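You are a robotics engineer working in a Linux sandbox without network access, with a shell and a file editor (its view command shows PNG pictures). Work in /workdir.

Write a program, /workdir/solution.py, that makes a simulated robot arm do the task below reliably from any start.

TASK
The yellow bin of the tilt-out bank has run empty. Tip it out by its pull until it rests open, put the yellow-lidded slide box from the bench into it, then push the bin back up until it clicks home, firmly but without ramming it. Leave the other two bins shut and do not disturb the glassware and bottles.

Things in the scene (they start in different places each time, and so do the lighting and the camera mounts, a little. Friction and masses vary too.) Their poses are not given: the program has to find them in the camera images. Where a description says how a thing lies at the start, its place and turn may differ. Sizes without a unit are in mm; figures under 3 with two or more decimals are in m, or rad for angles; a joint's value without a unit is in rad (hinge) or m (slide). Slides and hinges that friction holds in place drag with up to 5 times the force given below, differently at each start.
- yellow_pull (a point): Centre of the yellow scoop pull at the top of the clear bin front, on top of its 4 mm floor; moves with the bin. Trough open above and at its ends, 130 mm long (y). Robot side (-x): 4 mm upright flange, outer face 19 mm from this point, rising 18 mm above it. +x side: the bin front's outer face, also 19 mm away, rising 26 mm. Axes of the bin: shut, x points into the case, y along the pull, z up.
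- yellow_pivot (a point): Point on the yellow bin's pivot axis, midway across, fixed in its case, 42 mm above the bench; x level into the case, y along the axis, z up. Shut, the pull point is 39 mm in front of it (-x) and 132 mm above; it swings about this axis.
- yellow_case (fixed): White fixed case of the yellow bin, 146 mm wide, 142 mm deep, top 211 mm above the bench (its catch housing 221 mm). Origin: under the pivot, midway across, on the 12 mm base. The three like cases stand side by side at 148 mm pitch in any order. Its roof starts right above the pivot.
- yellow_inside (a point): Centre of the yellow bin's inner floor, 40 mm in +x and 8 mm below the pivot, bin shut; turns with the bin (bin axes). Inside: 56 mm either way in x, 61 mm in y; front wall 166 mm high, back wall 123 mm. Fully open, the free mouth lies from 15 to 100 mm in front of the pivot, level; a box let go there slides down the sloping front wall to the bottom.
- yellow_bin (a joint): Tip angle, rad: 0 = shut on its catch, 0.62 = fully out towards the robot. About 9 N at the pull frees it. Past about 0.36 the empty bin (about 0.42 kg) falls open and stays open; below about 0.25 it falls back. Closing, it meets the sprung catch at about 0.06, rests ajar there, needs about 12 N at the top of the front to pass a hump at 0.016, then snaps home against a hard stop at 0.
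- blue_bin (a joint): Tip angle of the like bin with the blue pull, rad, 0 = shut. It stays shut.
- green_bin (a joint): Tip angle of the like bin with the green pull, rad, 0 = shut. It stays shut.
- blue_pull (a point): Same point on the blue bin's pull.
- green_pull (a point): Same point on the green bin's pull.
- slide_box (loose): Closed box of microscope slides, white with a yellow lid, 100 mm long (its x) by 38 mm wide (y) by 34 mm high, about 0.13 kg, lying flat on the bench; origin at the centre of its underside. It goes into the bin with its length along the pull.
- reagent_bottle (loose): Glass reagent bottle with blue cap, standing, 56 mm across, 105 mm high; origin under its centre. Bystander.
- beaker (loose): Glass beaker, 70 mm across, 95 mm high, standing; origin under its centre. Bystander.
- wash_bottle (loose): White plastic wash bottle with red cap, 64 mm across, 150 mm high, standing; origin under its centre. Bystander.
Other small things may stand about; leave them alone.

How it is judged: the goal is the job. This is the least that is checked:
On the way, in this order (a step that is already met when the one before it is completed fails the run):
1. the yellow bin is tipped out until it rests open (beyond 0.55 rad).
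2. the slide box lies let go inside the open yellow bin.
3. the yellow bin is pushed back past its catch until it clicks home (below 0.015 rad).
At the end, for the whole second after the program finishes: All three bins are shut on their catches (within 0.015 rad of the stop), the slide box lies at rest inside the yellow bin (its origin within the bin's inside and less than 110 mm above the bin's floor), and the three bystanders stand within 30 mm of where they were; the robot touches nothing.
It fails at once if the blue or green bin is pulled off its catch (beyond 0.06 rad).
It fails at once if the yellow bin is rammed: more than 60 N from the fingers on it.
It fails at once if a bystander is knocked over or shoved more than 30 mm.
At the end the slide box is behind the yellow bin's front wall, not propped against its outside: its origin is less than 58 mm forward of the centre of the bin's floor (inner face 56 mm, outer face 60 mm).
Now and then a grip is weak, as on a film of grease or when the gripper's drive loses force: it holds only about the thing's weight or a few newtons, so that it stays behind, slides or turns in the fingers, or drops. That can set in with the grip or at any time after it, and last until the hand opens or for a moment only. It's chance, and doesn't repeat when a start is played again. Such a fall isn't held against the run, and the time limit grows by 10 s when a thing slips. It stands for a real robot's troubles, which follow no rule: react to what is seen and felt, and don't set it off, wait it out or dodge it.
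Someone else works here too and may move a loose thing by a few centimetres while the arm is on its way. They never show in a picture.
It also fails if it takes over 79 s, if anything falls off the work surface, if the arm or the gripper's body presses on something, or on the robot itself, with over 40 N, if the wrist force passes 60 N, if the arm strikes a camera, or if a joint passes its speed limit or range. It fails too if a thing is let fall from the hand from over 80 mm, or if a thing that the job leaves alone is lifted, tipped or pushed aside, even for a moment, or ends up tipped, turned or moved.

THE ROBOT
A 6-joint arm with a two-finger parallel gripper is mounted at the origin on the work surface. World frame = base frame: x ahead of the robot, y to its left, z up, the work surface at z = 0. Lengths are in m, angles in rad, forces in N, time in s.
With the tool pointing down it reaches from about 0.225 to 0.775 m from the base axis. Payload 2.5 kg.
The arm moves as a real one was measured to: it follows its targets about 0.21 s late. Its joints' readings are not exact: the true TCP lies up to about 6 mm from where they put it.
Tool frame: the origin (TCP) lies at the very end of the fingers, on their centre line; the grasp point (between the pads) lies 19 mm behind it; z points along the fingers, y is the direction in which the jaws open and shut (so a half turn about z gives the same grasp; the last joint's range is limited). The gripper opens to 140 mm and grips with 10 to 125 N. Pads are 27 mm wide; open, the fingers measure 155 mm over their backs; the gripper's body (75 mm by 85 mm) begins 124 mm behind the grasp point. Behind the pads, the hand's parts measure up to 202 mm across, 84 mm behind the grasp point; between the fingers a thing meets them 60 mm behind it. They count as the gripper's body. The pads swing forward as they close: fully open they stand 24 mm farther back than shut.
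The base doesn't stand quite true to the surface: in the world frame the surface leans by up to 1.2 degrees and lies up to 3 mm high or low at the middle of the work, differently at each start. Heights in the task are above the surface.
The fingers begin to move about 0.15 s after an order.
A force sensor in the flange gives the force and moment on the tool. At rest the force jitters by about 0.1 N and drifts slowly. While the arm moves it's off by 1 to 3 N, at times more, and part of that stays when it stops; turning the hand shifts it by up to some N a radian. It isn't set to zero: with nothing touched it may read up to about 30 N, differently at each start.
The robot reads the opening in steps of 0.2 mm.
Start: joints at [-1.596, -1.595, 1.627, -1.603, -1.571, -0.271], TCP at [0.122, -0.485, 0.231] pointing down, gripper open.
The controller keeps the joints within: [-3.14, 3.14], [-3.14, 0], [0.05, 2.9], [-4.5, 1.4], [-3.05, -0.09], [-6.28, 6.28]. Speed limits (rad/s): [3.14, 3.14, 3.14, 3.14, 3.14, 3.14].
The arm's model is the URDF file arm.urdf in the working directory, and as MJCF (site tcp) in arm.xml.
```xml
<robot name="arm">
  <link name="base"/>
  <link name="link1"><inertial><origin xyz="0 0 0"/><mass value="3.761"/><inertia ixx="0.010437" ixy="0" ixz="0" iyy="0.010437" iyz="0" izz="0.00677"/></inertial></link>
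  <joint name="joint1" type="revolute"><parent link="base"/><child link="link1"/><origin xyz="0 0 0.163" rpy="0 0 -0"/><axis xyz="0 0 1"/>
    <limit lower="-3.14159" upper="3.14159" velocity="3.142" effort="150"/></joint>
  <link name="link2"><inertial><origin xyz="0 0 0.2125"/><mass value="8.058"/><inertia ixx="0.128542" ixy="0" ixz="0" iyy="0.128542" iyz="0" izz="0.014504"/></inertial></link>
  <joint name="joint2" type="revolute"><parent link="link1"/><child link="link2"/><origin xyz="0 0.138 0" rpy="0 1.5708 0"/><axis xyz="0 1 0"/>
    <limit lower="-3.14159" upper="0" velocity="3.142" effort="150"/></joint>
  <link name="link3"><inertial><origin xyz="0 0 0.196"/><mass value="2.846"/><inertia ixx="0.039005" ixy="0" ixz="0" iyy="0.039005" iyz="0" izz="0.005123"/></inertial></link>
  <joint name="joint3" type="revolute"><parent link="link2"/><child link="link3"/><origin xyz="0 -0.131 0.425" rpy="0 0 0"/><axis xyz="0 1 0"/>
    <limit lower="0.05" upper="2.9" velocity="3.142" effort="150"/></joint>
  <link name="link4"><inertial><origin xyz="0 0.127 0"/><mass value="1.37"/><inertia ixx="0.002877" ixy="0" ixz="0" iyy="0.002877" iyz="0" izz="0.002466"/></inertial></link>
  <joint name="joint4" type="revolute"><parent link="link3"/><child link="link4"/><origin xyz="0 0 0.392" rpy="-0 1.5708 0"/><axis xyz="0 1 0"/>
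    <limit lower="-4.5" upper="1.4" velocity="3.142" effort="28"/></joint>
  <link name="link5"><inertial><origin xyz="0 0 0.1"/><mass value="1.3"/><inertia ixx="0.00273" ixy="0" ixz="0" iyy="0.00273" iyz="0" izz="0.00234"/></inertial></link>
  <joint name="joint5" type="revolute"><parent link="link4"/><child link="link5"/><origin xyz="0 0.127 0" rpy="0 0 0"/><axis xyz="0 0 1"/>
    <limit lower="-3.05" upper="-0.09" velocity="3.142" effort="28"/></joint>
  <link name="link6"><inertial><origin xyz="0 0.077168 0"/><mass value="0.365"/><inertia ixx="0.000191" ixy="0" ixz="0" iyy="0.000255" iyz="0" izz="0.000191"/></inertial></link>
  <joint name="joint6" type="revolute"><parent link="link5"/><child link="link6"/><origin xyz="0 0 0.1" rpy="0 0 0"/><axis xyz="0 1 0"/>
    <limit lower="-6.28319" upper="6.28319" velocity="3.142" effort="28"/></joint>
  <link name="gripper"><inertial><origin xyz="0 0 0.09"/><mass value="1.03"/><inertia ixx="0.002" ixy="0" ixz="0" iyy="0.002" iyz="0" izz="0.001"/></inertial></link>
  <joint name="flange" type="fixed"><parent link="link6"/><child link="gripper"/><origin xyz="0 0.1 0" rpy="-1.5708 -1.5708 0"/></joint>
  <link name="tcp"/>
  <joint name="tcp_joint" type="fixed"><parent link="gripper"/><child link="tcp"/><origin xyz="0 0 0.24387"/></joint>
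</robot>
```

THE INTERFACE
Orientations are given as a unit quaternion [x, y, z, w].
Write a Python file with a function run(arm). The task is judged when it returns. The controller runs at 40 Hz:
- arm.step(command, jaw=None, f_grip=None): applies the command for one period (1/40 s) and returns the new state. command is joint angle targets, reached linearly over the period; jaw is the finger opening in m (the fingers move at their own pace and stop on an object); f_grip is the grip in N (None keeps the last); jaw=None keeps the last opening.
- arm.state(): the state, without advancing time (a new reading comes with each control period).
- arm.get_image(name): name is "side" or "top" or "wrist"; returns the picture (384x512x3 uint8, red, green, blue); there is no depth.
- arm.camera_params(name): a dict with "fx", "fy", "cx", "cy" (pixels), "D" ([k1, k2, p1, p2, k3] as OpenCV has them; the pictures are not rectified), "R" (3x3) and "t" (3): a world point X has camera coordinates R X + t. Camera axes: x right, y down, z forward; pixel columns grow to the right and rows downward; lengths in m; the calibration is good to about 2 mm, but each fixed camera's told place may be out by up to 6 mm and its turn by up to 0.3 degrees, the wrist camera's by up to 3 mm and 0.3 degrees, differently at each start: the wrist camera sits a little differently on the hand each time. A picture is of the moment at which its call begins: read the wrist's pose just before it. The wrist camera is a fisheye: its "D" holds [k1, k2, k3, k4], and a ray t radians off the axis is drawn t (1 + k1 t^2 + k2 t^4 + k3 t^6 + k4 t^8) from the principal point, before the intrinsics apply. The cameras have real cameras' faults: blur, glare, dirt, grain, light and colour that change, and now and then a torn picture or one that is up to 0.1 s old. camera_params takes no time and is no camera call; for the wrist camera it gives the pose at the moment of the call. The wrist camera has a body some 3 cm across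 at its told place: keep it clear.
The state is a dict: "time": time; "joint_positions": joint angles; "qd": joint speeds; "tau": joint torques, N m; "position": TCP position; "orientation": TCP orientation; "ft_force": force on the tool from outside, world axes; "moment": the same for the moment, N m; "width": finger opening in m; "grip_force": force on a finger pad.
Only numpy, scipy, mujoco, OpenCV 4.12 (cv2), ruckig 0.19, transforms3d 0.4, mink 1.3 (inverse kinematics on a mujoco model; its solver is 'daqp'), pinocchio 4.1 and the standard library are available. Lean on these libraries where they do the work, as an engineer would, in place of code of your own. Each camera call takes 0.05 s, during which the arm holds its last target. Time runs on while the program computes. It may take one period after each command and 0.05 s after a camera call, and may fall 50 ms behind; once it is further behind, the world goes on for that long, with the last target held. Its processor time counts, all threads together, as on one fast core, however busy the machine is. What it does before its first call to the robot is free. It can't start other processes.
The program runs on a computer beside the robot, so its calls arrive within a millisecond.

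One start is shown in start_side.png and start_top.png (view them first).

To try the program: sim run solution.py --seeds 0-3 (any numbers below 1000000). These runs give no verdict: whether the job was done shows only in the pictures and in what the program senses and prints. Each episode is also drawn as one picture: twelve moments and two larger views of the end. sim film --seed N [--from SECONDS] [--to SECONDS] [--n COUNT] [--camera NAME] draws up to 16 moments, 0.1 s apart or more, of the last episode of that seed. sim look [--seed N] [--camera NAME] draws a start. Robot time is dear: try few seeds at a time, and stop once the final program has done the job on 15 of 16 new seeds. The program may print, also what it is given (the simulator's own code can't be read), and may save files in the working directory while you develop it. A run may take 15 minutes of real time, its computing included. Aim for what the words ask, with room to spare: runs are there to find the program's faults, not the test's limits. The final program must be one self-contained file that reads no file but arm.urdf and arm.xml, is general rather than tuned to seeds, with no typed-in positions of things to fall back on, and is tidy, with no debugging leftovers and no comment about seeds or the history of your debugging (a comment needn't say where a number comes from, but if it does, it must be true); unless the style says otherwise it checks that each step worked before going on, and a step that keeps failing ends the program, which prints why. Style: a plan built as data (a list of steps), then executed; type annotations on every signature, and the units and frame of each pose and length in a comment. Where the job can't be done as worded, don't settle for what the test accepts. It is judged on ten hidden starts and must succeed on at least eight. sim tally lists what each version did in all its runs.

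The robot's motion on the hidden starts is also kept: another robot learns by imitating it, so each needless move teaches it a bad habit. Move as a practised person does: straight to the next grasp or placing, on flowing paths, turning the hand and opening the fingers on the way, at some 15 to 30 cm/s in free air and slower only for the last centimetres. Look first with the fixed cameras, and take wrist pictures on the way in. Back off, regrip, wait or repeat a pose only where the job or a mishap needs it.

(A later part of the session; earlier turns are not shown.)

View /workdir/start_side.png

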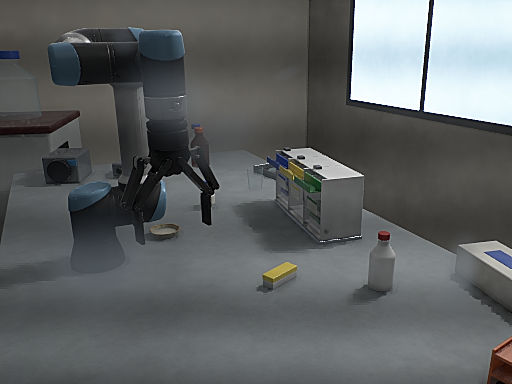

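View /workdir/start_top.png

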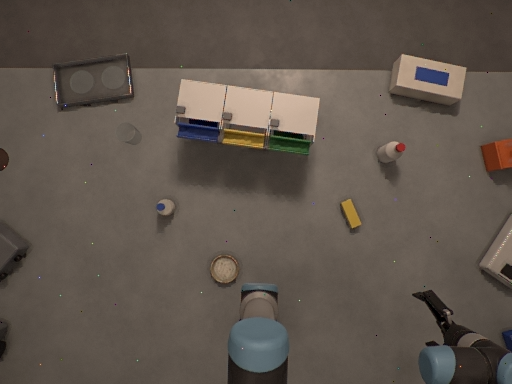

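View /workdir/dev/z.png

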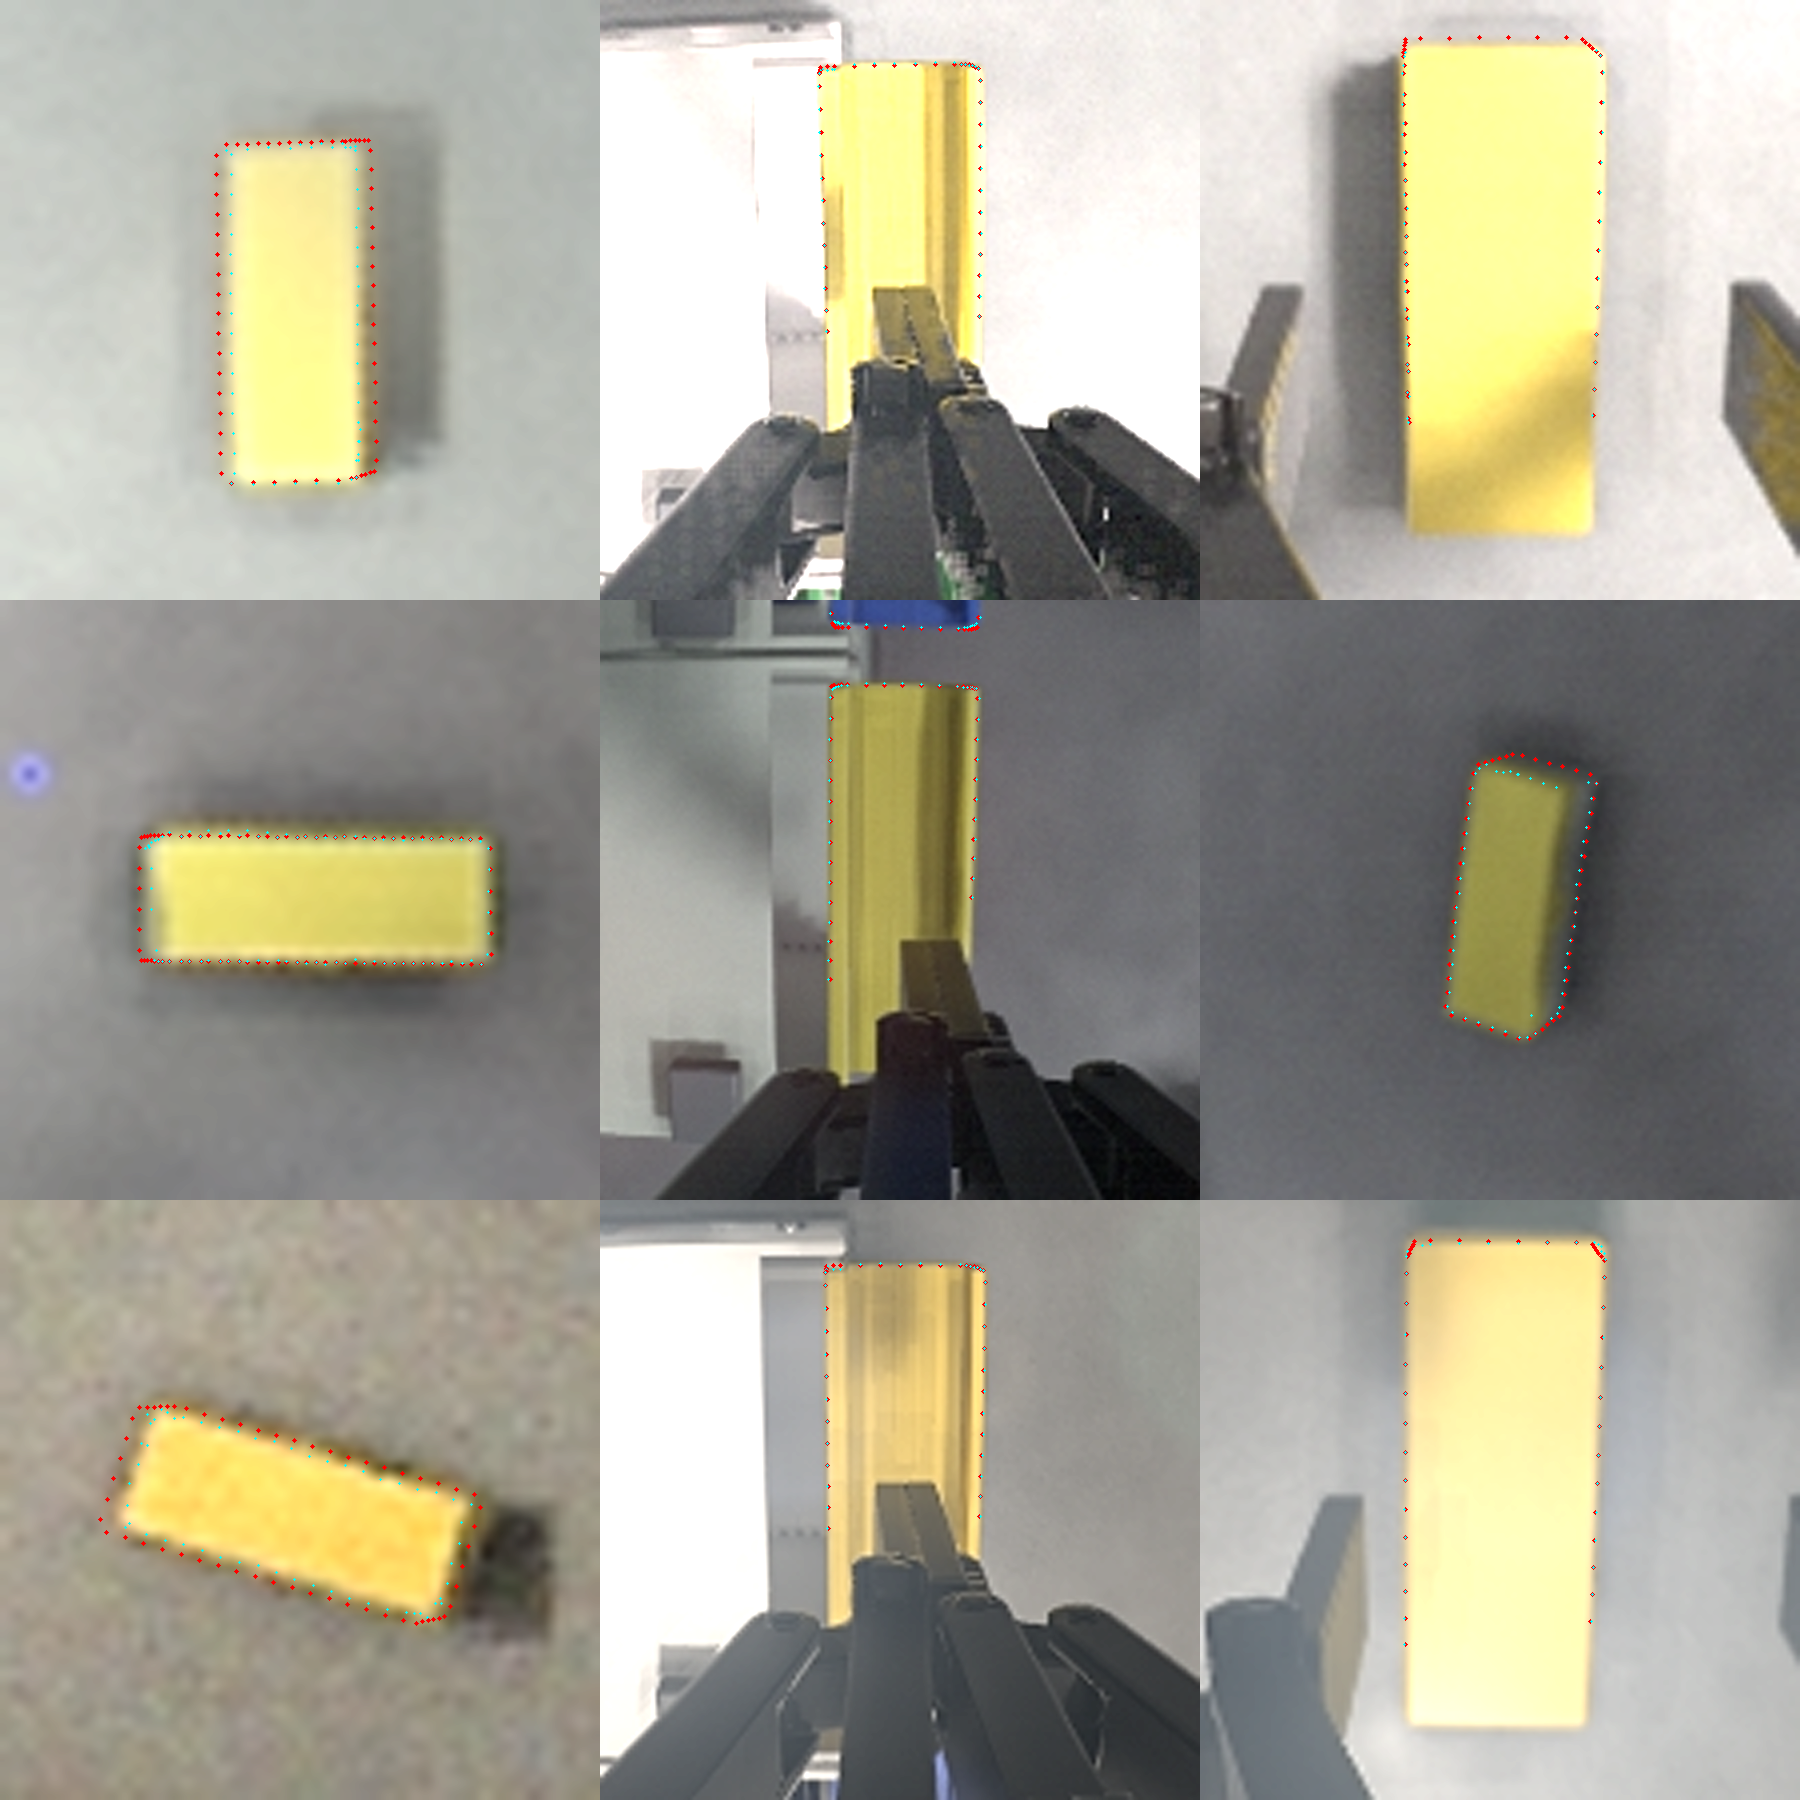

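```bash
cd /workdir/dev; python - <<'E'
s=open('p1.py').read()
a=s.index('def hand_shape');b=s.index('class Bank')
s=s[:a]+'''def finger_shape(width: float) -> list[Block]:
    """Knuckles, pads and links of the fingers at an opening (m); m, hand frame."""
    inner, tip = width / 2, pad_setback(width)
    parts = [block((-0.068, 0.068), (-0.019, 0.019), (0.145, 0.195))]
    for side in (-1, 1):
        parts += [block((side * near, side * far), (-thick, thick), z) for near, far, thick, z in (
            (inner, inner + 0.008, 0.014, (tip, tip + 0.07)),
            (inner + 0.002, inner + 0.033, 0.017, (tip + 0.07, 0.11)),
            (inner * 0.7, inner / 2 + 0.055, 0.019, (0.11, 0.145)))]
    return parts


'''+s[b:]
s=s.replace('''BOTTLES =''','''# The gripper's body with the wrist, and the wrist camera; m, hand frame.
PALM = [block((-0.043, 0.043), (-0.038, 0.038), (0.143, 0.300)),
        block((-0.007, 0.037), (-0.100, -0.055), (0.202, 0.246))]
BOTTLES =''')
s=s.replace('(-0.017, 0.005), "white")','(-0.017, 0.005))').replace(''',
                        "white": blue}''','}').replace('sorted({part.colour for part in parts})','sorted({part.colour for part in parts if part.colour})').replace('screen.half + 0.003','screen.half + 0.002')
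s=s.replace('''        centre = np.array([0.5, 0.0, height])  # m, world: mid reach, at the cap's height
        level = view.level_map(view.purity(colour, bank.solids(0.0)), centre, 0.6)''','''        centre = np.array([0.2, 0.0, height])  # m, world: the map ends where the arm's reach does
        level = view.level_map(view.purity(colour, bank.solids(0.0)), centre, 0.6)''').replace('warm - 2 * np.abs(sunny - 0.5 * warm)','warm - 1.5 * np.abs(sunny - 0.5 * warm)')
open('p1.py','w').write(s)
for f in('t1.py','t2.py'):
    t=open(f).read().replace("hand_shape(s['width']);del hs[2]","finger_shape(s['width'])");open(f,'w').write(t)
E
cat > t3.py <<'E'
from p1 import *
import pickle
from scipy.optimize import least_squares
np.set_printoptions(precision=2,suppress=True,linewidth=200)
H=np.array([[0,-1,0],[-1,0,0],[0,0,-1.]])
for k in range(3):
    log,pics,_,_=pickle.load(open(f'fly{k}.pkl','rb'))
    v=View(*pics[0][1:3]);b=find_bank(v);x=find_box(v,Box(pose(.4),BOX_SHAPES[0]),.5,b.yellow_bin(0))
    tt=[q[3]['time'] for q in pics if q[0]=='side'][0]
    for what in('bank','box'):
      Ds=[]
      for n,im,p,s in pics:
        if n!='wrist':continue
        h=pose(*s['position']);h[:3,:3]=Rotation.from_quat(s['orientation']).as_matrix()@H
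        v=View(im,p,placed(h,finger_shape(s['width'])))
        if what=='bank' and distance(h,b.frame)<.42 and s['time']<tt+.6:
            f,su=fit_outline(v,b.frame,b.pulls(),(.01,.01,.008,0.01,0,.03))
            if su>.7: Ds.append((v,f,*outline_offsets(v,placed(f,b.pulls()),[],4)))
        if what=='box' and distance(h,x.frame)<.3 and s['time']>(tt if k<2 else 6.7):
            y=find_box(v,x,.05,[])
            if y: f=y.frame;Ds.append((v,f,*outline_offsets(v,placed(f,y.shape),[],4)))
      F=Ds[-1][1]
      def res(a):
        r=[]
        for v,f,P,N,O in Ds:
            ok=O==O;L=to_local(f,P)
            if what=='bank':
                yl=(L[:,1]+.074)%.148-.074
                L[:,1]+=a[6]*1e-3*np.sign(yl)*(abs(yl)>.0649);L[:,0]+=np.where(L[:,0]>-.037,a[7],-a[8])*1e-3
            else:
                L[:,1]*=1+a[6]/50;L[:,0]*=1+a[7]/19;L[:,2]-=(L[:,2]<.025)*a[8]*1e-3
            r.append((((v.project(to_parent(F@pose(*a[:6]*1e-3),L))-v.project(P))*N).sum(1)+a[9]-O)[ok])
        return np.concatenate(r+[a[3:5]*.1])
      o=least_squares(res,np.zeros(10),loss='cauchy',f_scale=.5);print(k,what,len(Ds),'z',round(F[2,3]*1e3+o.x[2],1),o.x,np.median(abs(o.fun)))
E
python t3.py; python t1.py
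```

```text
0 bank 9 z 52.9 [-107.51    0.82    2.42   18.13   32.95   -0.58   -3.73  100.52 -104.85    1.95] 0.13557155916551905
0 box 6 z 11.7 [  0.54  -4.04   8.32 -75.39   2.03   4.25  -1.79  -1.58   2.77   0.98] 0.1274505688118875
1 bank 8 z 48.2 [  3.32   0.31   3.39   2.27 -51.11   2.5   -0.77   5.1   -4.17   0.29] 0.4119562541300757
1 box 6 z 5.6 [  0.3   -1.95   5.98  -2.52   1.44   0.34  -2.01  -1.54 -51.78   1.05] 0.13699966101470246
2 bank 7 z 47.2 [-75.6    1.48  -0.86  19.62   2.65  -2.16  -2.73  74.08 -76.41   1.24] 0.10773699670975237
2 box 4 z 5.5 [ 0.   -1.23  4.14  0.51  0.13  0.65 -1.01 -0.46 -0.06  0.18] 0.06619247033095567
149 0.00527582386928351 0.00159676647681633 [array([ 0.415, -0.36 ])]
0.06324148178100586
seed 0 [ 0.5865 -0.1365  0.042 ] -0.21885657797969965 [0.3829 0.2917 0.    ] -1.5521946827410396 {'yellow': 0.0, 'green': 0.148, 'blue': 0.296}
  bank 1.95 [ 0.589  -0.1284  0.0433] -0.216 -0.001 0.83 t 0.013
  bank 2.25 [ 0.5819 -0.1363  0.0511] -0.236 -0.001 0.8 t 0.013
  bank 2.58 [ 0.5819 -0.1346  0.0491] -0.227 -0.001 0.95 t 0.013
  bank 2.88 [ 0.5817 -0.1344  0.0486] -0.223 -0.0 0.98 t 0.013
  bank 3.20 [ 0.5816 -0.1344  0.0486] -0.222 -0.001 0.98 t 0.013
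  bank 3.50 [ 0.5817 -0.1344  0.0485] -0.222 -0.001 0.98 t 0.013
  bank 4.03 [ 0.5816 -0.1346  0.0504] -0.222 0.0 0.95 t 0.014
  bank 4.35 [ 0.5813 -0.1338  0.0499] -0.225 -0.001 0.88 t 0.014
  bank 4.67 [ 0.5809 -0.134   0.0506] -0.233 0.001 0.88 t 0.014
  bank 5.00 [ 0.5808 -0.1351  0.0517] -0.228 0.002 0.99 t 0.014
  box 5.62 (array([0.383 , 0.2928, 0.0037]), -1.574) 0.243 t 0.009
  box 5.92 (array([0.3841, 0.2908, 0.001 ]), -1.566) 0.226 t 0.009
  box 6.25 (array([0.3841, 0.2903, 0.001 ]), -1.56) 0.171 t 0.009
  box 6.55 (array([0.3837, 0.2904, 0.0023]), -1.56) 0.112 t 0.009
  box 6.88 (array([0.3835, 0.2905, 0.0031]), -1.562) 0.067 t 0.009
  box 7.17 (array([0.3835, 0.2905, 0.0033]), -1.562) 0.06 t 0.01
seed 1 [0.6296 0.141  0.042 ] 0.1994636531895014 [ 0.4426 -0.2886  0.    ] -0.03680788926786901 {'green': -0.296, 'blue': -0.148, 'yellow': 0.0}
  bank 2.58 [0.6353 0.135  0.048 ] 0.203 0.011 0.91 t 0.015
  bank 2.88 [0.6344 0.1358 0.0483] 0.203 0.011 0.9 t 0.016
  bank 3.20 [0.6343 0.1358 0.0497] 0.196 0.002 0.87 t 0.016
  bank 3.50 [0.6352 0.1357 0.0481] 0.19 0.003 0.92 t 0.017
  bank 3.83 [0.6353 0.1356 0.0479] 0.189 0.004 0.9 t 0.017
  bank 4.12 [0.6354 0.1356 0.0484] 0.188 0.005 0.92 t 0.017
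  bank 4.80 [0.6351 0.134  0.0448] 0.189 -0.005 0.94 t 0.017
  bank 5.12 [0.6355 0.1334 0.0477] 0.186 -0.003 0.91 t 0.015
  bank 5.42 [0.6352 0.134  0.0565] 0.185 -0.0 0.88 t 0.015
  bank 5.75 [0.6384 0.1346 0.0485] 0.184 0.004 0.95 t 0.014
  box 6.38 (array([ 0.4493, -0.2983,  0.0036]), -0.05) 0.244 t 0.01
  box 6.67 (array([ 0.4501, -0.2978,  0.0033]), -0.045) 0.231 t 0.01
  box 7.00 (array([ 0.4501, -0.2962, -0.0014]), -0.04) 0.179 t 0.01
  box 7.30 (array([ 0.45  , -0.2962, -0.001 ]), -0.041) 0.12 t 0.01
  box 7.62 (array([ 0.4499, -0.2962, -0.0005]), -0.043) 0.069 t 0.01
  box 7.92 (array([ 0.4499, -0.2964, -0.0004]), -0.043) 0.061 t 0.01
seed 2 [ 0.6149 -0.0695  0.042 ] -0.1852382956091997 [0.3669 0.4117 0.    ] -0.2649242452250934 {'yellow': 0.0, 'blue': 0.148, 'green': 0.296}
  bank 2.25 [ 0.608  -0.0675  0.0416] -0.183 -0.0 0.71 t 0.014
  bank 2.58 [ 0.6065 -0.0698  0.0501] -0.202 -0.0 0.66 t 0.014
  bank 2.88 [ 0.6068 -0.0669  0.0467] -0.194 -0.001 1.0 t 0.015
  bank 3.20 [ 0.6068 -0.067   0.0471] -0.191 -0.001 1.0 t 0.014
  bank 3.50 [ 0.6068 -0.0669  0.0472] -0.19 -0.001 1.0 t 0.014
  bank 3.83 [ 0.6068 -0.0669  0.0472] -0.19 -0.001 1.0 t 0.014
  bank 4.30 [ 0.6067 -0.0672  0.048 ] -0.189 -0.0 0.91 t 0.015
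  bank 4.62 [ 0.6034 -0.0598  0.0493] -0.196 -0.001 0.87 t 0.015
  bank 4.92 [ 0.605  -0.0673  0.0476] -0.199 -0.001 0.88 t 0.016
  bank 5.25 [ 0.6058 -0.0696  0.041 ] -0.208 -0.004 0.98 t 0.015
  box 5.88 None 0.246 t 0.004
  box 6.17 (array([ 0.361 ,  0.4173, -0.0015]), -0.272) 0.242 t 0.01
  box 6.50 (array([ 0.3605,  0.4161, -0.0011]), -0.276) 0.217 t 0.01
  box 6.80 (array([ 0.3776,  0.4068, -0.0006]), -0.279) 0.162 t 0.01
  box 7.12 (array([0.3776, 0.4064, 0.0009]), -0.278) 0.098 t 0.01
  box 7.42 (array([0.3777, 0.4067, 0.0011]), -0.279) 0.064 t 0.01
  box 7.75 (array([0.3777, 0.4065, 0.0013]), -0.279) 0.06 t 0.01
```

```bash
cd /workdir; cat > dev/p2.py <<'E'


# ---------------------------------------------------------------- moving

PERIOD = 0.025  # s
LOOK_INTERVAL = 0.175  # s between wrist pictures on the move
CRUISE = 0.27  # m/s in free air
TURN_RATE = 1.4  # rad/s
HAND_TO_TOOL = np.array([[0.0, -1, 0], [-1, 0, 0], [0, 0, -1]])  # the robot's tool axes, hand frame


class Mishap(Exception):
    """A step's check failed."""


class Waypoint(NamedTuple):
    """The end of one straight leg of a route."""
    hand: Array  # pose of the hand in the world
    speed: float = CRUISE  # m/s along the leg
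    ease: float = 0.4  # s over which the leg blends into the next, or into rest


class Stroke(NamedTuple):
    """A timed displacement of the hand. Overlapping strokes add up to one flowing motion."""
    shift: Array  # change of the hand's coordinates
    start: float  # s, middle of speeding up
    end: float  # s, middle of slowing down
    ease_in: float  # s
    ease_out: float  # s


def coordinates(hand: Array) -> Array:
    """Position (m), tilt about x and y (rad) and heading (rad) of a hand pose, world frame."""
    yaw = heading(hand)
    tilt = cv2.Rodrigues((hand @ pose(rz=-yaw))[:3, :3])[0].ravel()
    return np.array([*hand[:3, 3], *tilt[:2], yaw])


def hand_at(values: Array) -> Array:
    """The hand pose (world frame) that has these coordinates (m, rad)."""
    return pose(*values[:5]) @ pose(rz=values[5])


def soft_ramp(time: float, ease: float) -> float:
    """max(time, 0) with its corner rounded over ease seconds."""
    share = min(max(time / ease + 0.5, 0.0), 1.0)
    return ease * (share ** 3 - share ** 4 / 2) + max(time - ease / 2, 0.0)


class Path:
    """The hand's commanded motion; legs and corrections can be added while it plays."""

    def __init__(self, hand: Array) -> None:
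        self.origin = self.goal = coordinates(hand)
        self.strokes: list[Stroke] = []
        self.clock = 0.0  # s
        self.arrival, self.ease = -np.inf, 0.0  # s, timing of the last leg's end

    def extend(self, route: Sequence[Waypoint]) -> None:
        """Add legs; they flow on from the last one unless that is already slowing down."""
        if self.arrival - self.ease / 2 < self.clock:
            self.ease = 0.1 + route[0].speed
            self.arrival = max(self.arrival, self.clock + self.ease / 2)
        for waypoint in route:
            shift = coordinates(waypoint.hand) - self.goal
            duration = max(np.linalg.norm(shift[:3]) / waypoint.speed,
                           np.linalg.norm(shift[3:]) / TURN_RATE,
                           abs(waypoint.ease - self.ease) / 2, PERIOD)
            stroke = Stroke(shift, self.arrival, self.arrival + duration, self.ease, waypoint.ease)
            self.strokes.append(stroke)
            self.goal, self.arrival, self.ease = self.goal + shift, stroke.end, waypoint.ease

    def steer(self, shift: Array) -> float:
        """Blend a change of coordinates (m, rad) into the rest of the path; give its duration (s)."""
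        ease = 0.2
        duration = max(np.linalg.norm(shift[:3]) / 0.15, np.linalg.norm(shift[3:]) / TURN_RATE, 0.1)
        start = self.clock + ease / 2
        self.strokes.append(Stroke(shift, start, start + duration, ease, ease))
        self.goal = self.goal + shift
        return duration + ease

    def at(self, time: float) -> Array:
        """The hand's coordinates (m, rad) at a time (s) on the path's clock."""
        return self.origin + sum(
            s.shift * ((soft_ramp(time - s.start, s.ease_in) - soft_ramp(time - s.end, s.ease_out))
                       / (s.end - s.start)) for s in self.strokes)

    def run_left(self) -> float:
        """Time (s) until the last leg begins to slow down."""
        return self.arrival - self.ease / 2 - self.clock


class Robot:
    """The arm, driven along a Path, with its senses."""

    def __init__(self, arm: Any) -> None:
        self.kinematics = mink.Configuration(mujoco.MjModel.from_xml_path("arm.xml"))
        self.tcp_task = mink.FrameTask("tcp", "site", position_cost=1.0, orientation_cost=1.0)
        self.arm = arm
        self.state = arm.state()
        self.kinematics.update(self.state["joint_positions"])
        self.path = Path(self.hand())
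        self.jaw = self.state["width"]  # m, the opening ordered
        self.forces = [self.state["ft_force"]]  # N, world frame, the latest readings
        self.last_look = -np.inf  # s

    def hand(self) -> Array:
        """Measured pose of the hand in the world."""
        hand = pose(*self.state["position"])
        hand[:3, :3] = Rotation.from_quat(self.state["orientation"]).as_matrix() @ HAND_TO_TOOL.T
        return hand

    def force(self, readings: int = 1) -> Array:
        """Force on the tool (N, world frame, not zeroed), averaged over the latest readings."""
        return np.mean(self.forces[-readings:], axis=0)

    def tick(self) -> None:
        """Play one period of the path."""
        self.path.clock += PERIOD
        target = hand_at(self.path.at(self.path.clock))
        target[:3, :3] = target[:3, :3] @ HAND_TO_TOOL
        self.tcp_task.set_target(mink.SE3.from_matrix(target))
        for _ in range(2):
            change = mink.solve_ik(self.kinematics, [self.tcp_task], 1.0, "daqp", damping=1e-6)
            self.kinematics.integrate_inplace(change, 1.0)
        self.state = self.arm.step(self.kinematics.q, jaw=self.jaw, f_grip=GRIP_FORCE)
        self.forces = [*self.forces[-15:], self.state["ft_force"]]

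    def look(self, name: str = "wrist") -> View:
        """Take a picture. The two periods it lasts are made up, one before and one after."""
        self.path.clock += PERIOD
        self.tick()
        self.path.clock += PERIOD
        self.last_look = self.state["time"]
        camera = self.arm.camera_params(name)
        image = self.arm.get_image(name)
        screens = finger_shape(self.state["width"]) + ([] if name == "wrist" else PALM)
        return View(image, camera, placed(self.hand(), screens))

    def look_due(self) -> bool:
        """Whether it is time for a wrist picture, and it would not overrun the start of a blend."""
        return (self.state["time"] - self.last_look > LOOK_INTERVAL - 1.5 * PERIOD
                and not 0 <= self.path.run_left() < 3 * PERIOD)

    def flowing(self, route: Sequence[Waypoint] = ()) -> Iterator[None]:
        """Play a route, yielding each period, up to where the next one can flow on from it."""
        if route:
            self.path.extend(route)
        while self.path.run_left() > PERIOD:
            self.tick()
            yield

    def arriving(self, route: Sequence[Waypoint] = ()) -> Iterator[None]:
        """Play a route, yielding each period, until its last target has been given."""
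        yield from self.flowing(route)
        while self.path.run_left() > -self.path.ease:
            self.tick()
            yield

    def waiting(self, duration: float) -> Iterator[None]:
        """Play on for a time (s), yielding each period."""
        end = self.state["time"] + duration
        while self.state["time"] < end:
            self.tick()
            yield

    def guarded(self, motion: Iterator[None], limit: float = 15.0) -> Iterator[None]:
        """Pass a motion on, but stop with a Mishap if the hand meets more than limit (N)."""
        zero = self.force(8)
        for _ in motion:
            if np.linalg.norm(self.force() - zero) > limit:
                self.path = Path(self.hand())
                raise Mishap("the hand met an obstacle")
            yield

    def play(self, motion: Iterator[None]) -> None:
        """Run a motion to its end."""
        for _ in motion:
            pass

    def halt(self) -> None:
        """Drop the rest of the path."""
        self.path = Path(hand_at(self.path.at(self.path.clock)))

    def home_in(self, route: Sequence[Waypoint], thing: Array,
                locate: Callable[[View, Array], Optional[Array]]) -> Iterator[Array]:
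        """Follow a route to a thing (world pose), bending it to where the wrist camera sees that.

        A sighting counts once two pictures in a row agree, which leaves out stale and torn ones.
        Yields each pose so confirmed, and ends when the route does and the aim is steady.
        """
        self.path.extend(route)
        aim = np.linalg.inv(thing) @ route[-1].hand
        previous, steady_from = None, np.inf
        for _ in self.guarded(self.waiting(self.path.run_left() + 2.5)):
            if self.look_due() and distance(self.hand(), thing @ aim) < 0.22:
                seen = locate(self.look(), thing if previous is None else previous)
                if seen is None:
                    continue
                if previous is not None and distance(seen @ aim, previous @ aim) < 0.004:
                    shift = coordinates(seen @ aim) - coordinates(thing @ aim)
                    duration = self.path.steer(shift)
                    if np.linalg.norm(shift[:2]) > 0.004:
                        steady_from = self.path.clock + duration - 0.2
                    else:
                        steady_from = min(steady_from, self.path.clock)
                    thing = seen
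                    yield thing
                elif np.linalg.norm((seen - thing)[:2, 3]) > 0.008:
                    steady_from = np.inf
                previous = seen
            if self.path.run_left() <= PERIOD and self.path.clock >= steady_from:
                return
        raise Mishap("the wrist camera does not see it")


# ---------------------------------------------------------------- choosing grasps and routes

GRIP_FORCE = 50.0  # N
GRASP_HEIGHT = 0.012  # m, TCP above the bench when gripping the box
MARGIN = 0.012  # m of clearance sought round the hand and the box


class Grasp(NamedTuple):
    """A way to take the box."""
    hand: Array  # pose of the hand in the box frame
    opening: float  # m, of the jaws on the way in
    fits_bin: bool  # whether the box can go into the bin held so


def grasp_options() -> list[Grasp]:
    """Grasps from the plainest on: across the box's middle, then those that only draw it out."""
    def grasp(turn: float, lean: float, along: float, opening: float, fits_bin: bool) -> Grasp:
        """Turn and lean in rad, place along the box and opening in m; box frame."""
        height = GRASP_HEIGHT + 0.008 * abs(lean)
        return Grasp(pose(y=along, z=height, rz=turn) @ pose(rx=lean), opening, fits_bin)

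    across, endways = (0.0, np.pi), (np.pi / 2, -np.pi / 2)
    options = [grasp(0.0, 0.0, 0.0, 0.10, True)]
    options += [grasp(turn, lean, 0.0, 0.066, True) for turn in across for lean in (0, 0.25, -0.25)]
    for lean in (0.0, 0.3, -0.3, 0.6, -0.6):
        options += [grasp(turn, lean, along, 0.066, False) for turn in across for along in (0.03, -0.03)]
        options += [grasp(turn, lean, 0.0, 0.126, False) for turn in endways]
    return options


def outline_points(blocks: Sequence[Block]) -> Array:
    """Corners of blocks and points along their edges; m, parent frame."""
    return np.vstack([points for part in blocks for points in (part.corners(), part.edges(0.04)[0])])


def clearance(hands: Sequence[Array], points: Array, obstacles: Sequence[Block]) -> float:
    """Least gap (m) from points (hand frame), over hand poses (world), to obstacles (world)."""
    swept = np.vstack([to_parent(hand, points) for hand in hands])
    swept = swept[swept[:, 2] < max(part.corners()[:, 2].max() for part in obstacles) + 2 * MARGIN]
    return min(float(part.gap(swept).min(initial=1.0)) for part in obstacles)


def clearest(start: Array, routes: Iterable[list[Waypoint]], carried: Sequence[Block],
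             obstacles: Sequence[Block]) -> list[Waypoint]:
    """The first route from start (world) that keeps blocks (hand frame) clear, else the roomiest."""
    points = outline_points(carried)
    best_gap, best = -np.inf, []
    for route in routes:
        path = Path(start)
        path.extend(route)
        lagging, hands = path.origin, []
        for time in np.arange(0.1, path.arrival + 0.4, 0.07):
            lagging = (lagging + path.at(time)) / 2  # the arm trails its targets and cuts corners
            hands.append(hand_at(lagging))
        gap = clearance(hands, points, obstacles)
        if gap >= min(1.5 * MARGIN, clearance([start, route[-1].hand], points, obstacles) - 0.002):
            return route
        if gap > best_gap:
            best_gap, best = gap, route
    return best


# ---------------------------------------------------------------- the job

# Places of the fingertips, (x, z) in m, bank frame. The shut fingers work in the pull's trough.
HOOK_Y = 0.02  # m, bank frame: off centre, so that the wrist camera sees both ends of the pull
OVER_PULL, TROUGH_RIM, IN_TROUGH = (-0.040, 0.225), (-0.038, 0.170), (-0.038, 0.139)
OFF_CATCH = (-0.056, 0.137)
SWING = ((-0.076, 0.127), (-0.095, 0.114), (-0.110, 0.104))
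SWING_END, OVER_SWING_END = (-0.123, 0.100), (-0.130, 0.175)
PUSH_START, PUSH_SWING = (-0.128, 0.104), ((-0.112, 0.105), (-0.093, 0.118), (-0.072, 0.131))
AT_CATCH, HOME = (-0.042, 0.141), (-0.0275, 0.143)
# The hand with the box in the bin's mouth, leaning with the front wall, and above; bank frame.
RELEASE = pose(x=-0.032, z=0.086, ry=-0.45)
OVER_MOUTH = RELEASE @ pose(z=0.125)
PRESS_FORCE = 22.0  # N, well over the catch's hump and well under ramming


class Job:
    """What is known of the scene, and the actions that the plan is made of."""

    bank: Bank
    box: Box
    bottles: list[Block]  # world frame
    grasp: Grasp

    def __init__(self, robot: Robot) -> None:
        self.robot = robot
        self.tip = 0.0  # rad, the yellow bin's angle when last seen
        self.stowed = False  # whether the box is in the bin

    def at_pull(self, place: Span, speed: float, ease: float = 0.2) -> Waypoint:
        """Waypoint with the hand upright and its fingertips at (x, z); m, bank frame."""
        return Waypoint(self.bank.frame @ pose(place[0], HOOK_Y, place[1]), speed, ease)

    def obstacles(self) -> list[Block]:
        """What the hand must keep clear of; world frame."""
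        return self.bank.solids(self.tip) + self.bottles

    def expect_tip(self, low: float, high: float) -> None:
        """Check in wrist pictures that the yellow bin's angle lies between two bounds (rad)."""
        for guesses in ([(low + high) / 2], *[(0.0, 0.06, 0.2, 0.34, 0.48, BIN_OPEN)] * 3):
            view = self.robot.look()
            fits = [fit_outline(view, self.bank.frame @ pose(ry=-guess), pull_shape("yellow"),
                                (0, 0.002, 0.002, 0, 0.06, 0.01)) for guess in guesses]
            frame, support = max(fits, key=lambda fit: fit[1])
            if support > 0.6:
                self.tip = float(np.arcsin(frame[2, 0]))
                if low < self.tip < high:
                    return
        raise Mishap(f"the yellow bin was last seen at {self.tip:.2f} rad")

    def survey(self) -> None:
        """Find the bank, the box and the bottles from above."""
        view = self.robot.look("top")
        bank = find_bank(view)
        if bank is None:
            raise Mishap("no bank of bins in the top picture")
        anywhere = Box(pose(x=0.4, rz=heading(bank.frame)), BOX_SHAPES[0])  # mid reach, world frame
        box = find_box(view, anywhere, 0.5, bank.yellow_bin(0.0))
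        if box is None:
            raise Mishap("no slide box in the top picture")
        self.bank, self.box, self.bottles = bank, box, find_bottles(view, bank)

    def hook_pull(self) -> None:
        """Dip the shut fingers into the yellow pull's trough."""
        def locate(view: View, guess: Array) -> Optional[Array]:
            """World pose of the bank in a wrist picture."""
            frame, support = fit_outline(view, guess, self.bank.pulls(self.tip),
                                         (0.01, 0.01, 0.008, 0, 0, 0.03))
            return frame if support > 0.6 else None

        robot = self.robot
        robot.jaw = 0.0
        route = [self.at_pull(OVER_PULL, CRUISE, 0.5), self.at_pull(TROUGH_RIM, 0.1)]
        for frame in robot.home_in(route, self.bank.frame, locate):
            self.bank = self.bank._replace(frame=frame)
        dip = self.at_pull((IN_TROUGH[0] - IN_TROUGH[1] * self.tip, IN_TROUGH[1]), 0.07)
        robot.play(robot.guarded(robot.flowing([dip]), 10.0))

    def tip_open(self) -> None:
        """Draw the bin off its catch, lower it onto its stop and lift the fingers out."""
        robot = self.robot
        route = [self.at_pull(OFF_CATCH, 0.045), *(self.at_pull(place, 0.12) for place in SWING),
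                 self.at_pull(SWING_END, 0.07), self.at_pull(OVER_SWING_END, 0.18, 0.3)]
        for _ in robot.guarded(robot.flowing(route), 35.0):
            if robot.path.run_left() < 4 * PERIOD:
                break
        self.expect_tip(0.55, 0.69)

    def choose_grasp(self) -> None:
        """Pick the plainest grasp that leaves the hand room, or else the roomiest."""
        if abs(heading(np.linalg.inv(self.bank.frame) @ self.box.frame)) > np.pi / 2:
            self.box = self.box.reversed()
        best_gap = 0.004
        for grasp in grasp_options():
            if abs(heading(self.box.frame @ grasp.hand)) < 2.7 and self.room(grasp) > best_gap:
                best_gap, self.grasp = self.room(grasp), grasp
                if best_gap >= MARGIN:
                    return
        if best_gap == 0.004:
            raise Mishap("the box lies where the hand has no room")

    def room(self, grasp: Grasp) -> float:
        """Clearance (m) of the open hand at a grasp and just above it."""
        hands = [self.box.frame @ grasp.hand @ pose(z=back) for back in (0.0, 0.015, 0.03, 0.045)]
        return clearance(hands, outline_points(PALM + finger_shape(grasp.opening)), self.obstacles())

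    def ways_up(self) -> Iterator[list[Waypoint]]:
        """Waypoints leading from the grasp up towards the bin, the most direct first."""
        hand = self.box.frame @ self.grasp.hand
        for standoff, rise in itertools.product((0.0, 0.05, 0.1), (0.15, 0.2, 0.25)):  # m
            back = -standoff * self.bank.frame[:3, 0]
            yield [Waypoint(pose(*back) @ hand @ pose(z=rise), CRUISE, 0.5)]

    def grip_box(self) -> None:
        """Go to the box, following it if it is moved, and close the fingers on it."""
        def locate(view: View, guess: Array) -> Optional[Array]:
            """World pose of the box in a wrist picture."""
            box = find_box(view, self.box._replace(frame=guess), 0.07, self.bank.solids(self.tip))
            return box and box.frame

        robot, grasp = self.robot, self.grasp
        robot.jaw = grasp.opening
        above = Waypoint(self.box.frame @ grasp.hand @ pose(z=0.045), 0.18, 0.2)
        route = clearest(hand_at(robot.path.goal), ([*way, above] for way in self.ways_up()),
                         PALM + finger_shape(grasp.opening), self.obstacles())
        planned = self.box.frame
        for frame in robot.home_in(route, planned, locate):
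            self.box = self.box._replace(frame=frame)
            if distance(frame, planned) > 0.005 and self.room(grasp) < 0.004:
                robot.path = Path(robot.hand())
                raise Mishap("the box has moved out of reach of this grasp")
        width = self.box.span(grasp.hand)
        down = Waypoint(self.box.frame @ grasp.hand @ pose(z=-pad_setback(width)), 0.11, 0.25)
        robot.play(robot.guarded(robot.arriving([down]), 10.0))
        robot.jaw = 0.0
        for _ in robot.waiting(0.9):
            if robot.state["grip_force"] > GRIP_FORCE / 2:
                break
        if abs(robot.state["width"] - width) > 0.008 or robot.state["grip_force"] <= GRIP_FORCE / 2:
            raise Mishap("the fingers have no firm hold of the box")

    def let_go(self, opening: float) -> None:
        """Open the jaws to an opening (m), and wait until they are off the box."""
        robot = self.robot
        robot.jaw, held = opening, robot.state["width"]
        for _ in robot.waiting(0.6):
            if robot.state["width"] > min(opening - 0.002, held + 0.012):
                break

    def draw_out(self) -> None:
        """Move a box that is hemmed in by the bank to where it can be taken across its middle."""
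        robot = self.robot
        self.grip_box()
        points = outline_points(PALM + finger_shape(0.1))
        spots = [pose(*(-back * self.bank.frame[:3, 0] + aside * self.bank.frame[:3, 1])) @ self.box.frame
                 for back in np.arange(0, 0.17, 0.02) for aside in np.arange(-0.12, 0.13, 0.03)]
        spots = sorted((spot for spot in spots if np.linalg.norm(spot[:2, 3]) > 0.37),
                       key=lambda spot: distance(spot, self.box.frame))
        spot = next((spot for spot in spots if clearance([spot @ pose(z=z) for z in (0.01, 0.03)], points,
                                                         self.obstacles()) > 2 * MARGIN), None)
        if spot is None:
            raise Mishap("no free place to draw the box to")
        hands = [pose(z=lift) @ frame @ self.grasp.hand
                 for lift, frame in ((0.012, self.box.frame), (0.012, spot), (0.003, spot))]
        robot.play(robot.guarded(robot.arriving(
            [Waypoint(hand, speed, 0.25) for hand, speed in zip(hands, (0.08, 0.15, 0.05))])))
        self.let_go(self.grasp.opening)
        self.box = self.box._replace(frame=spot)
        robot.play(robot.flowing([Waypoint(hands[-1] @ pose(z=0.07), 0.2, 0.3)]))
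        self.choose_grasp()
        if not self.grasp.fits_bin:
            raise Mishap("the box is still hemmed in")

    def stow_box(self) -> None:
        """Carry the box over the bin, watching the grip, lower it into the mouth and let go."""
        robot, hand = self.robot, self.box.frame @ self.grasp.hand
        held = np.linalg.inv(self.grasp.hand)  # pose of the box in the hand frame
        lean = pose(z=-GRASP_HEIGHT) @ self.grasp.hand  # the hand, from an upright one on the box
        over_mouth = Waypoint(self.bank.frame @ OVER_MOUTH @ lean)
        route = clearest(hand, ([Waypoint(pose(z=0.025) @ hand, 0.15, 0.25), *way, over_mouth]
                                for way in self.ways_up()),
                         PALM + finger_shape(0.04) + placed(held, self.box.shape), self.obstacles())
        aside = sag = 0.0  # m by which the box has shifted along the pull, and down, in the fingers
        for _ in self.holding(robot.flowing(route)):
            if robot.look_due() and robot.state["time"] - robot.last_look > 0.3:
                view = robot.look()
                seen, support = fit_outline(view, robot.hand() @ held, self.box.shape,
                                            (0.002, 0.006, 0.006, 0.2, 0, 0.02))
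                if support > 0.75:
                    held = np.linalg.inv(robot.hand()) @ seen
                    corners = outline_points(placed(lean @ held, self.box.shape))
                    aside = (corners[:, 1].min() + corners[:, 1].max()) / 2
                    sag = max(-GRASP_HEIGHT - corners[:, 2].min(), 0.0)
            if sag > 0.025 or abs(aside) > 0.03:
                self.put_back(route[1], sag)
                raise Mishap("the box slipped in the fingers")
        release = self.bank.frame @ RELEASE @ pose(y=-aside, z=max(sag - 0.006, 0.0))
        route = [Waypoint(release @ pose(z=back) @ lean, speed, 0.25)
                 for back, speed in ((0.075, 0.13), (0.025, 0.13), (0.0, 0.06))]
        robot.play(self.holding(robot.arriving(route)))
        self.let_go(robot.state["width"] + 0.012)
        robot.play(robot.guarded(robot.flowing([over_mouth._replace(speed=0.2, ease=0.3)])))
        self.stowed = any(self.box_in_bin(robot.look()) for _ in range(4))
        if not self.stowed:
            raise Mishap("the box is not seen in the bin")

    def holding(self, motion: Iterator[None]) -> Iterator[None]:
        """Pass a motion on, but stop with a Mishap if the box leaves the fingers."""
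        for _ in self.robot.guarded(motion, 12.0):
            if self.robot.state["width"] < 0.025:
                self.robot.halt()
                raise Mishap("the box dropped from the fingers")
            yield

    def put_back(self, above: Waypoint, sag: float) -> None:
        """Lower a box that hangs too low by sag (m) to where it was taken from."""
        robot, hand = self.robot, self.box.frame @ self.grasp.hand
        robot.halt()
        route = [Waypoint(pose(z=sag + lift) @ hand, speed, 0.25)
                 for lift, speed in ((0.03, 0.2), (0.004, 0.06))]
        if distance(hand_at(robot.path.goal), hand) > distance(above.hand, hand):
            route.insert(0, above)
        robot.play(self.holding(robot.arriving(route)))

    def box_in_bin(self, view: View) -> bool:
        """Whether the box's lid shows at the bottom of the open bin."""
        bottom = block((-0.016, 0.05), (-0.055, 0.055), (-0.008, 0.04))  # m, bin frame
        region = np.zeros(view.brightness.shape, np.uint8)
        view.paint(region, placed(self.bank.frame @ pose(ry=-self.tip), [bottom])[0], 1)
        yellow = view.purity("yellow", self.bank.yellow_bin(self.tip)[1:])[region > 0]
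        return np.sum(yellow > 0.5) > 0.1 * len(yellow)

    def push_shut(self) -> None:
        """Push the top of the bin's front up and over the catch, until the hard stop is felt."""
        robot = self.robot
        robot.jaw = 0.0
        route = [self.at_pull(OVER_SWING_END, 0.2, 0.3), self.at_pull(PUSH_START, 0.15),
                 *(self.at_pull(place, speed) for place, speed in zip(PUSH_SWING, (0.07, 0.12, 0.12)))]
        if self.tip < 0.15:
            route = [self.at_pull((AT_CATCH[0] - 0.003, z), 0.15) for z in (0.2, TROUGH_RIM[1])]
        robot.play(robot.guarded(robot.flowing([*route, self.at_pull(AT_CATCH, 0.1)]), 25.0))
        zero, inward = robot.force(8), self.bank.frame[:3, 0]
        for _ in robot.arriving([self.at_pull((HOME[0] + 0.012, HOME[1]), 0.018)]):
            push = (zero - robot.force()) @ inward
            short = HOME[0] - to_local(self.bank.frame, robot.state["position"])[0]
            if push > (PRESS_FORCE if short < 0.004 else 1.5 * PRESS_FORCE):
                break
        robot.path = Path(robot.hand())
        robot.play(robot.arriving([self.at_pull((IN_TROUGH[0], HOME[1] + 0.003), 0.06),
                                   self.at_pull((OVER_PULL[0], 0.2), 0.18, 0.3)]))
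        self.expect_tip(-0.03, 0.03)

    def lift_clear(self) -> None:
        """Raise the hand until it is above the bank."""
        hand = hand_at(self.robot.path.goal)
        rise = max(0.25 - hand[2, 3], 0.0)
        self.robot.play(self.robot.arriving([Waypoint(hand @ pose(z=rise / hand[2, 2]))]))

    def review_bin(self) -> None:
        """Lift the hand off the bin and see at what angle that stands."""
        self.lift_clear()
        self.expect_tip(-0.1, BIN_OPEN + 0.1)

    def review_box(self) -> None:
        """Lift the open hand and find the box again, in the bin or on the bench."""
        robot = self.robot
        self.let_go(max(robot.state["width"] + 0.012, 0.05))
        self.lift_clear()
        below = Box(pose(*robot.state["position"][:2], self.box.frame[2, 3]), self.box.shape)
        for name in ("wrist", "wrist", "top", "side"):
            view = robot.look(name)
            box = find_box(view, below, 0.25, self.bank.solids(self.tip), tumbled=True)
            if box is not None:
                self.box = box
                return
            if name == "wrist" and self.box_in_bin(view):
                self.stowed = True
                return
        raise Mishap("the box is nowhere to be seen")


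class Step(NamedTuple):
    """One step of the plan. Its action checks its own outcome and raises a Mishap if that is bad."""
    name: str
    action: Callable[[Job], None]
    recovery: Optional[Callable[[Job], None]]  # run after a mishap
    resume: str  # name of the step to go on from after a mishap
    needed: Callable[[Job], bool] = lambda job: True


PLAN = [
    Step("survey", Job.survey, None, "survey"),
    Step("hook the pull", Job.hook_pull, Job.lift_clear, "hook the pull"),
    Step("tip the bin open", Job.tip_open, Job.review_bin, "hook the pull"),
    Step("choose a grasp", Job.choose_grasp, Job.review_box, "choose a grasp", lambda job: not job.stowed),
    Step("draw the box out", Job.draw_out, Job.review_box, "choose a grasp", lambda job: not job.stowed and not job.grasp.fits_bin),
    Step("grip the box", Job.grip_box, Job.review_box, "choose a grasp", lambda job: not job.stowed),
    Step("stow the box", Job.stow_box, Job.review_box, "choose a grasp", lambda job: not job.stowed),
    Step("push the bin shut", Job.push_shut, Job.review_bin, "push the bin shut"),
]
TRIES = 4


def run(arm: Any) -> None:
    """Carry out the plan; a step that keeps failing ends it."""
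    job = Job(Robot(arm))
    names = [step.name for step in PLAN]
    failures = dict.fromkeys(names, 0)
    index, recovering = 0, False
    while index < len(PLAN):
        step = PLAN[index]
        try:
            if recovering:
                if step.recovery:
                    step.recovery(job)
                index, recovering = names.index(step.resume), False
            else:
                if step.needed(job):
                    step.action(job)
                index += 1
        except Mishap as mishap:
            failures[step.name] += 1
            recovering = True
            print(f"{job.robot.state['time']:.1f} s, {step.name}: {mishap}")
            if failures[step.name] == TRIES:
                print(f"Stopped: '{step.name}' failed {TRIES} times.")
                return
    print("Done: the slide box is in the yellow bin and the bin is shut.")
E
python - <<'E'
s=open('dev/p1.py').read()+open('dev/p2.py').read()
s=s.replace('Any, Callable, NamedTuple','Any, Callable, Iterable, Iterator, NamedTuple')
s=s.replace('''    def pulls(self) -> list[Block]:
        """The three pulls, shut; m, bank frame."""
        return [part for colour, y in self.offsets.items()
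                for part in placed(pose(y=y), pull_shape(colour))]''','''    def pulls(self, tip: float) -> list[Block]:
        """The three pulls, the yellow one at a tip angle (rad); m, bank frame."""
        return [part for colour, y in self.offsets.items()
                for part in placed(pose(y=y, ry=-tip * (colour == "yellow")), pull_shape(colour))]''').replace('best.pulls()','best.pulls(0.0)')
s=s.replace('''    shape: list[Block]  # one of BOX_SHAPES
''','''    shape: list[Block]  # its lid and its tray, box frame

    def reversed(self) -> "Box":
        """The same box, with its frame given a half turn."""
        half_turn = pose(rz=np.pi)
        return Box(self.frame @ half_turn, placed(half_turn, self.shape))

    def upright(self) -> bool:
        """Whether its lid is on top."""
        return self.shape[0].frame[2, 2] > 0.5

    def span(self, hand: Array) -> float:
        """Its size (m) between the jaws of a hand whose pose is given in the box frame."""
        return float(np.ptp([to_local(hand, part.corners())[:, 0] for part in self.shape]))
''').replace('expected.shape is BOX_SHAPES[0] and','expected.upright() and')
open('solution.py','w').write(s)
E
cat > dev/probe.py <<'E'
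exec(open('solution.py').read())
def run(arm):
    r=Robot(arm);j=Job(r);j.survey();j.hook_pull();r.play(r.arriving());r.play(r.waiting(.4))
    def touch(fr,d,name,lim=5):
        z=r.force(8);h=r.hand();L=[]
        for _ in r.arriving([Waypoint(h@pose(*d),.012,.1)]):
            f=np.linalg.norm(r.force()-z);L.append((to_local(fr,r.state['position'])*1e3).round(1).tolist()+[round(float(f),1)])
            if f>lim:break
        print(name,L[-4:]);r.path=Path(r.hand());r.play(r.arriving([Waypoint(h,.05,.1)]));r.play(r.waiting(.5))
    print('bank z',j.bank.frame[2,3])
    touch(j.bank.frame,(0,0,-.02),'floor(132)',8);touch(j.bank.frame,(.02,0,0),'plate(-27.5)',15)
    j.tip_open();print('tip',j.tip);j.choose_grasp();j.grip_box();print('w',r.state['width'],r.state['grip_force']);j.let_go(.05);r.play(r.waiting(.4))
    print('box z',j.box.frame[2,3]);touch(j.box.frame,(0,0,-.025),'bench(-2)',8)
E
sim run dev/probe.py --seeds 0-2
```

```text
seed 0: ran (16.77 s, 0.05 s of it while the program computed)
  peaks (forces smoothed over 0.04 s; joint_speed as a share of its limit): {'wrist_N': 25.0, 'joint_speed': 0.52}
  printed:
    bank z 0.054583860219424
    floor(132) [[-38.0, 20.0, 125.6, 0.3], [-38.0, 20.0, 125.3, 0.2], [-38.0, 20.0, 125.0, 6.4], [-37.9, 20.0, 124.9, 10.9]]
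    plate(-27.5) [[-26.8, 20.0, 139.1, 8.7], [-26.7, 20.0, 139.1, 11.2], [-26.6, 20.0, 139.1, 13.2], [-26.5, 20.0, 139.1, 15.5]]
    tip 0.6426700463689813
    w 0.036112 49.70004379749298
    box z 0.005188816042563511
    bench(-2) [[-0.0, 0.0, 3.6, 0.5], [-0.0, 0.0, 3.3, 0.5], [0.0, 0.0, 3.0, 0.2], [-0.1, 0.1, 2.8, 12.0]]
seed 1: ran (17.92 s, 0.05 s of it while the program computed)
  peaks (forces smoothed over 0.04 s; joint_speed as a share of its limit): {'wrist_N': 24.41, 'joint_speed': 0.23}
  printed:
    bank z 0.04774804555179066
    floor(132) [[-38.0, 20.0, 129.8, 0.8], [-38.0, 20.0, 129.5, 0.3], [-38.0, 20.0, 129.2, 0.5], [-38.0, 20.0, 129.0, 10.1]]
    plate(-27.5) [[-28.8, 20.0, 139.1, 10.3], [-28.6, 20.0, 139.1, 13.0], [-28.5, 20.0, 139.1, 14.8], [-28.4, 20.0, 139.1, 17.1]]
    tip 0.6017251883654134
    w 0.035623999999999996 50.404728055000305
    box z 0.00819434692980795
    bench(-2) [[0.0, -0.0, -3.9, 1.0], [0.0, 0.0, -4.2, 0.9], [0.0, -0.0, -4.5, 1.7], [0.0, -0.1, -4.7, 15.3]]
seed 2: ran (17.17 s, 0.05 s of it while the program computed)
  peaks (forces smoothed over 0.04 s; joint_speed as a share of its limit): {'wrist_N': 18.22, 'joint_speed': 0.26}; upsets: ['slide_box was moved 19 mm at 11.8 s']
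  printed:
    bank z 0.05118739160141303
    floor(132) [[-38.0, 20.0, 126.8, 0.2], [-38.0, 20.0, 126.5, 0.2], [-38.0, 20.0, 126.2, 3.2], [-37.9, 20.0, 126.1, 10.0]]
    plate(-27.5) [[-26.5, 20.0, 139.1, 8.5], [-26.4, 20.0, 139.1, 10.7], [-26.2, 20.0, 139.1, 12.9], [-26.1, 20.0, 139.1, 15.3]]
    tip 0.5842656579481251
    w 0.036112 50.533899664878845
    box z 0.0018568549600348786
    bench(-2) [[-0.0, 0.0, 6.0, 0.5], [0.0, 0.0, 5.7, 0.6], [0.0, 0.0, 5.4, 1.5], [0.1, 0.0, 5.2, 9.6]]
seed 0 drawn, picture: /workdir/pics/film_18_0.png
seed 1 drawn, picture: /workdir/pics/film_18_1.png
seed 2 drawn, picture: /workdir/pics/film_18_2.png
3 run
```

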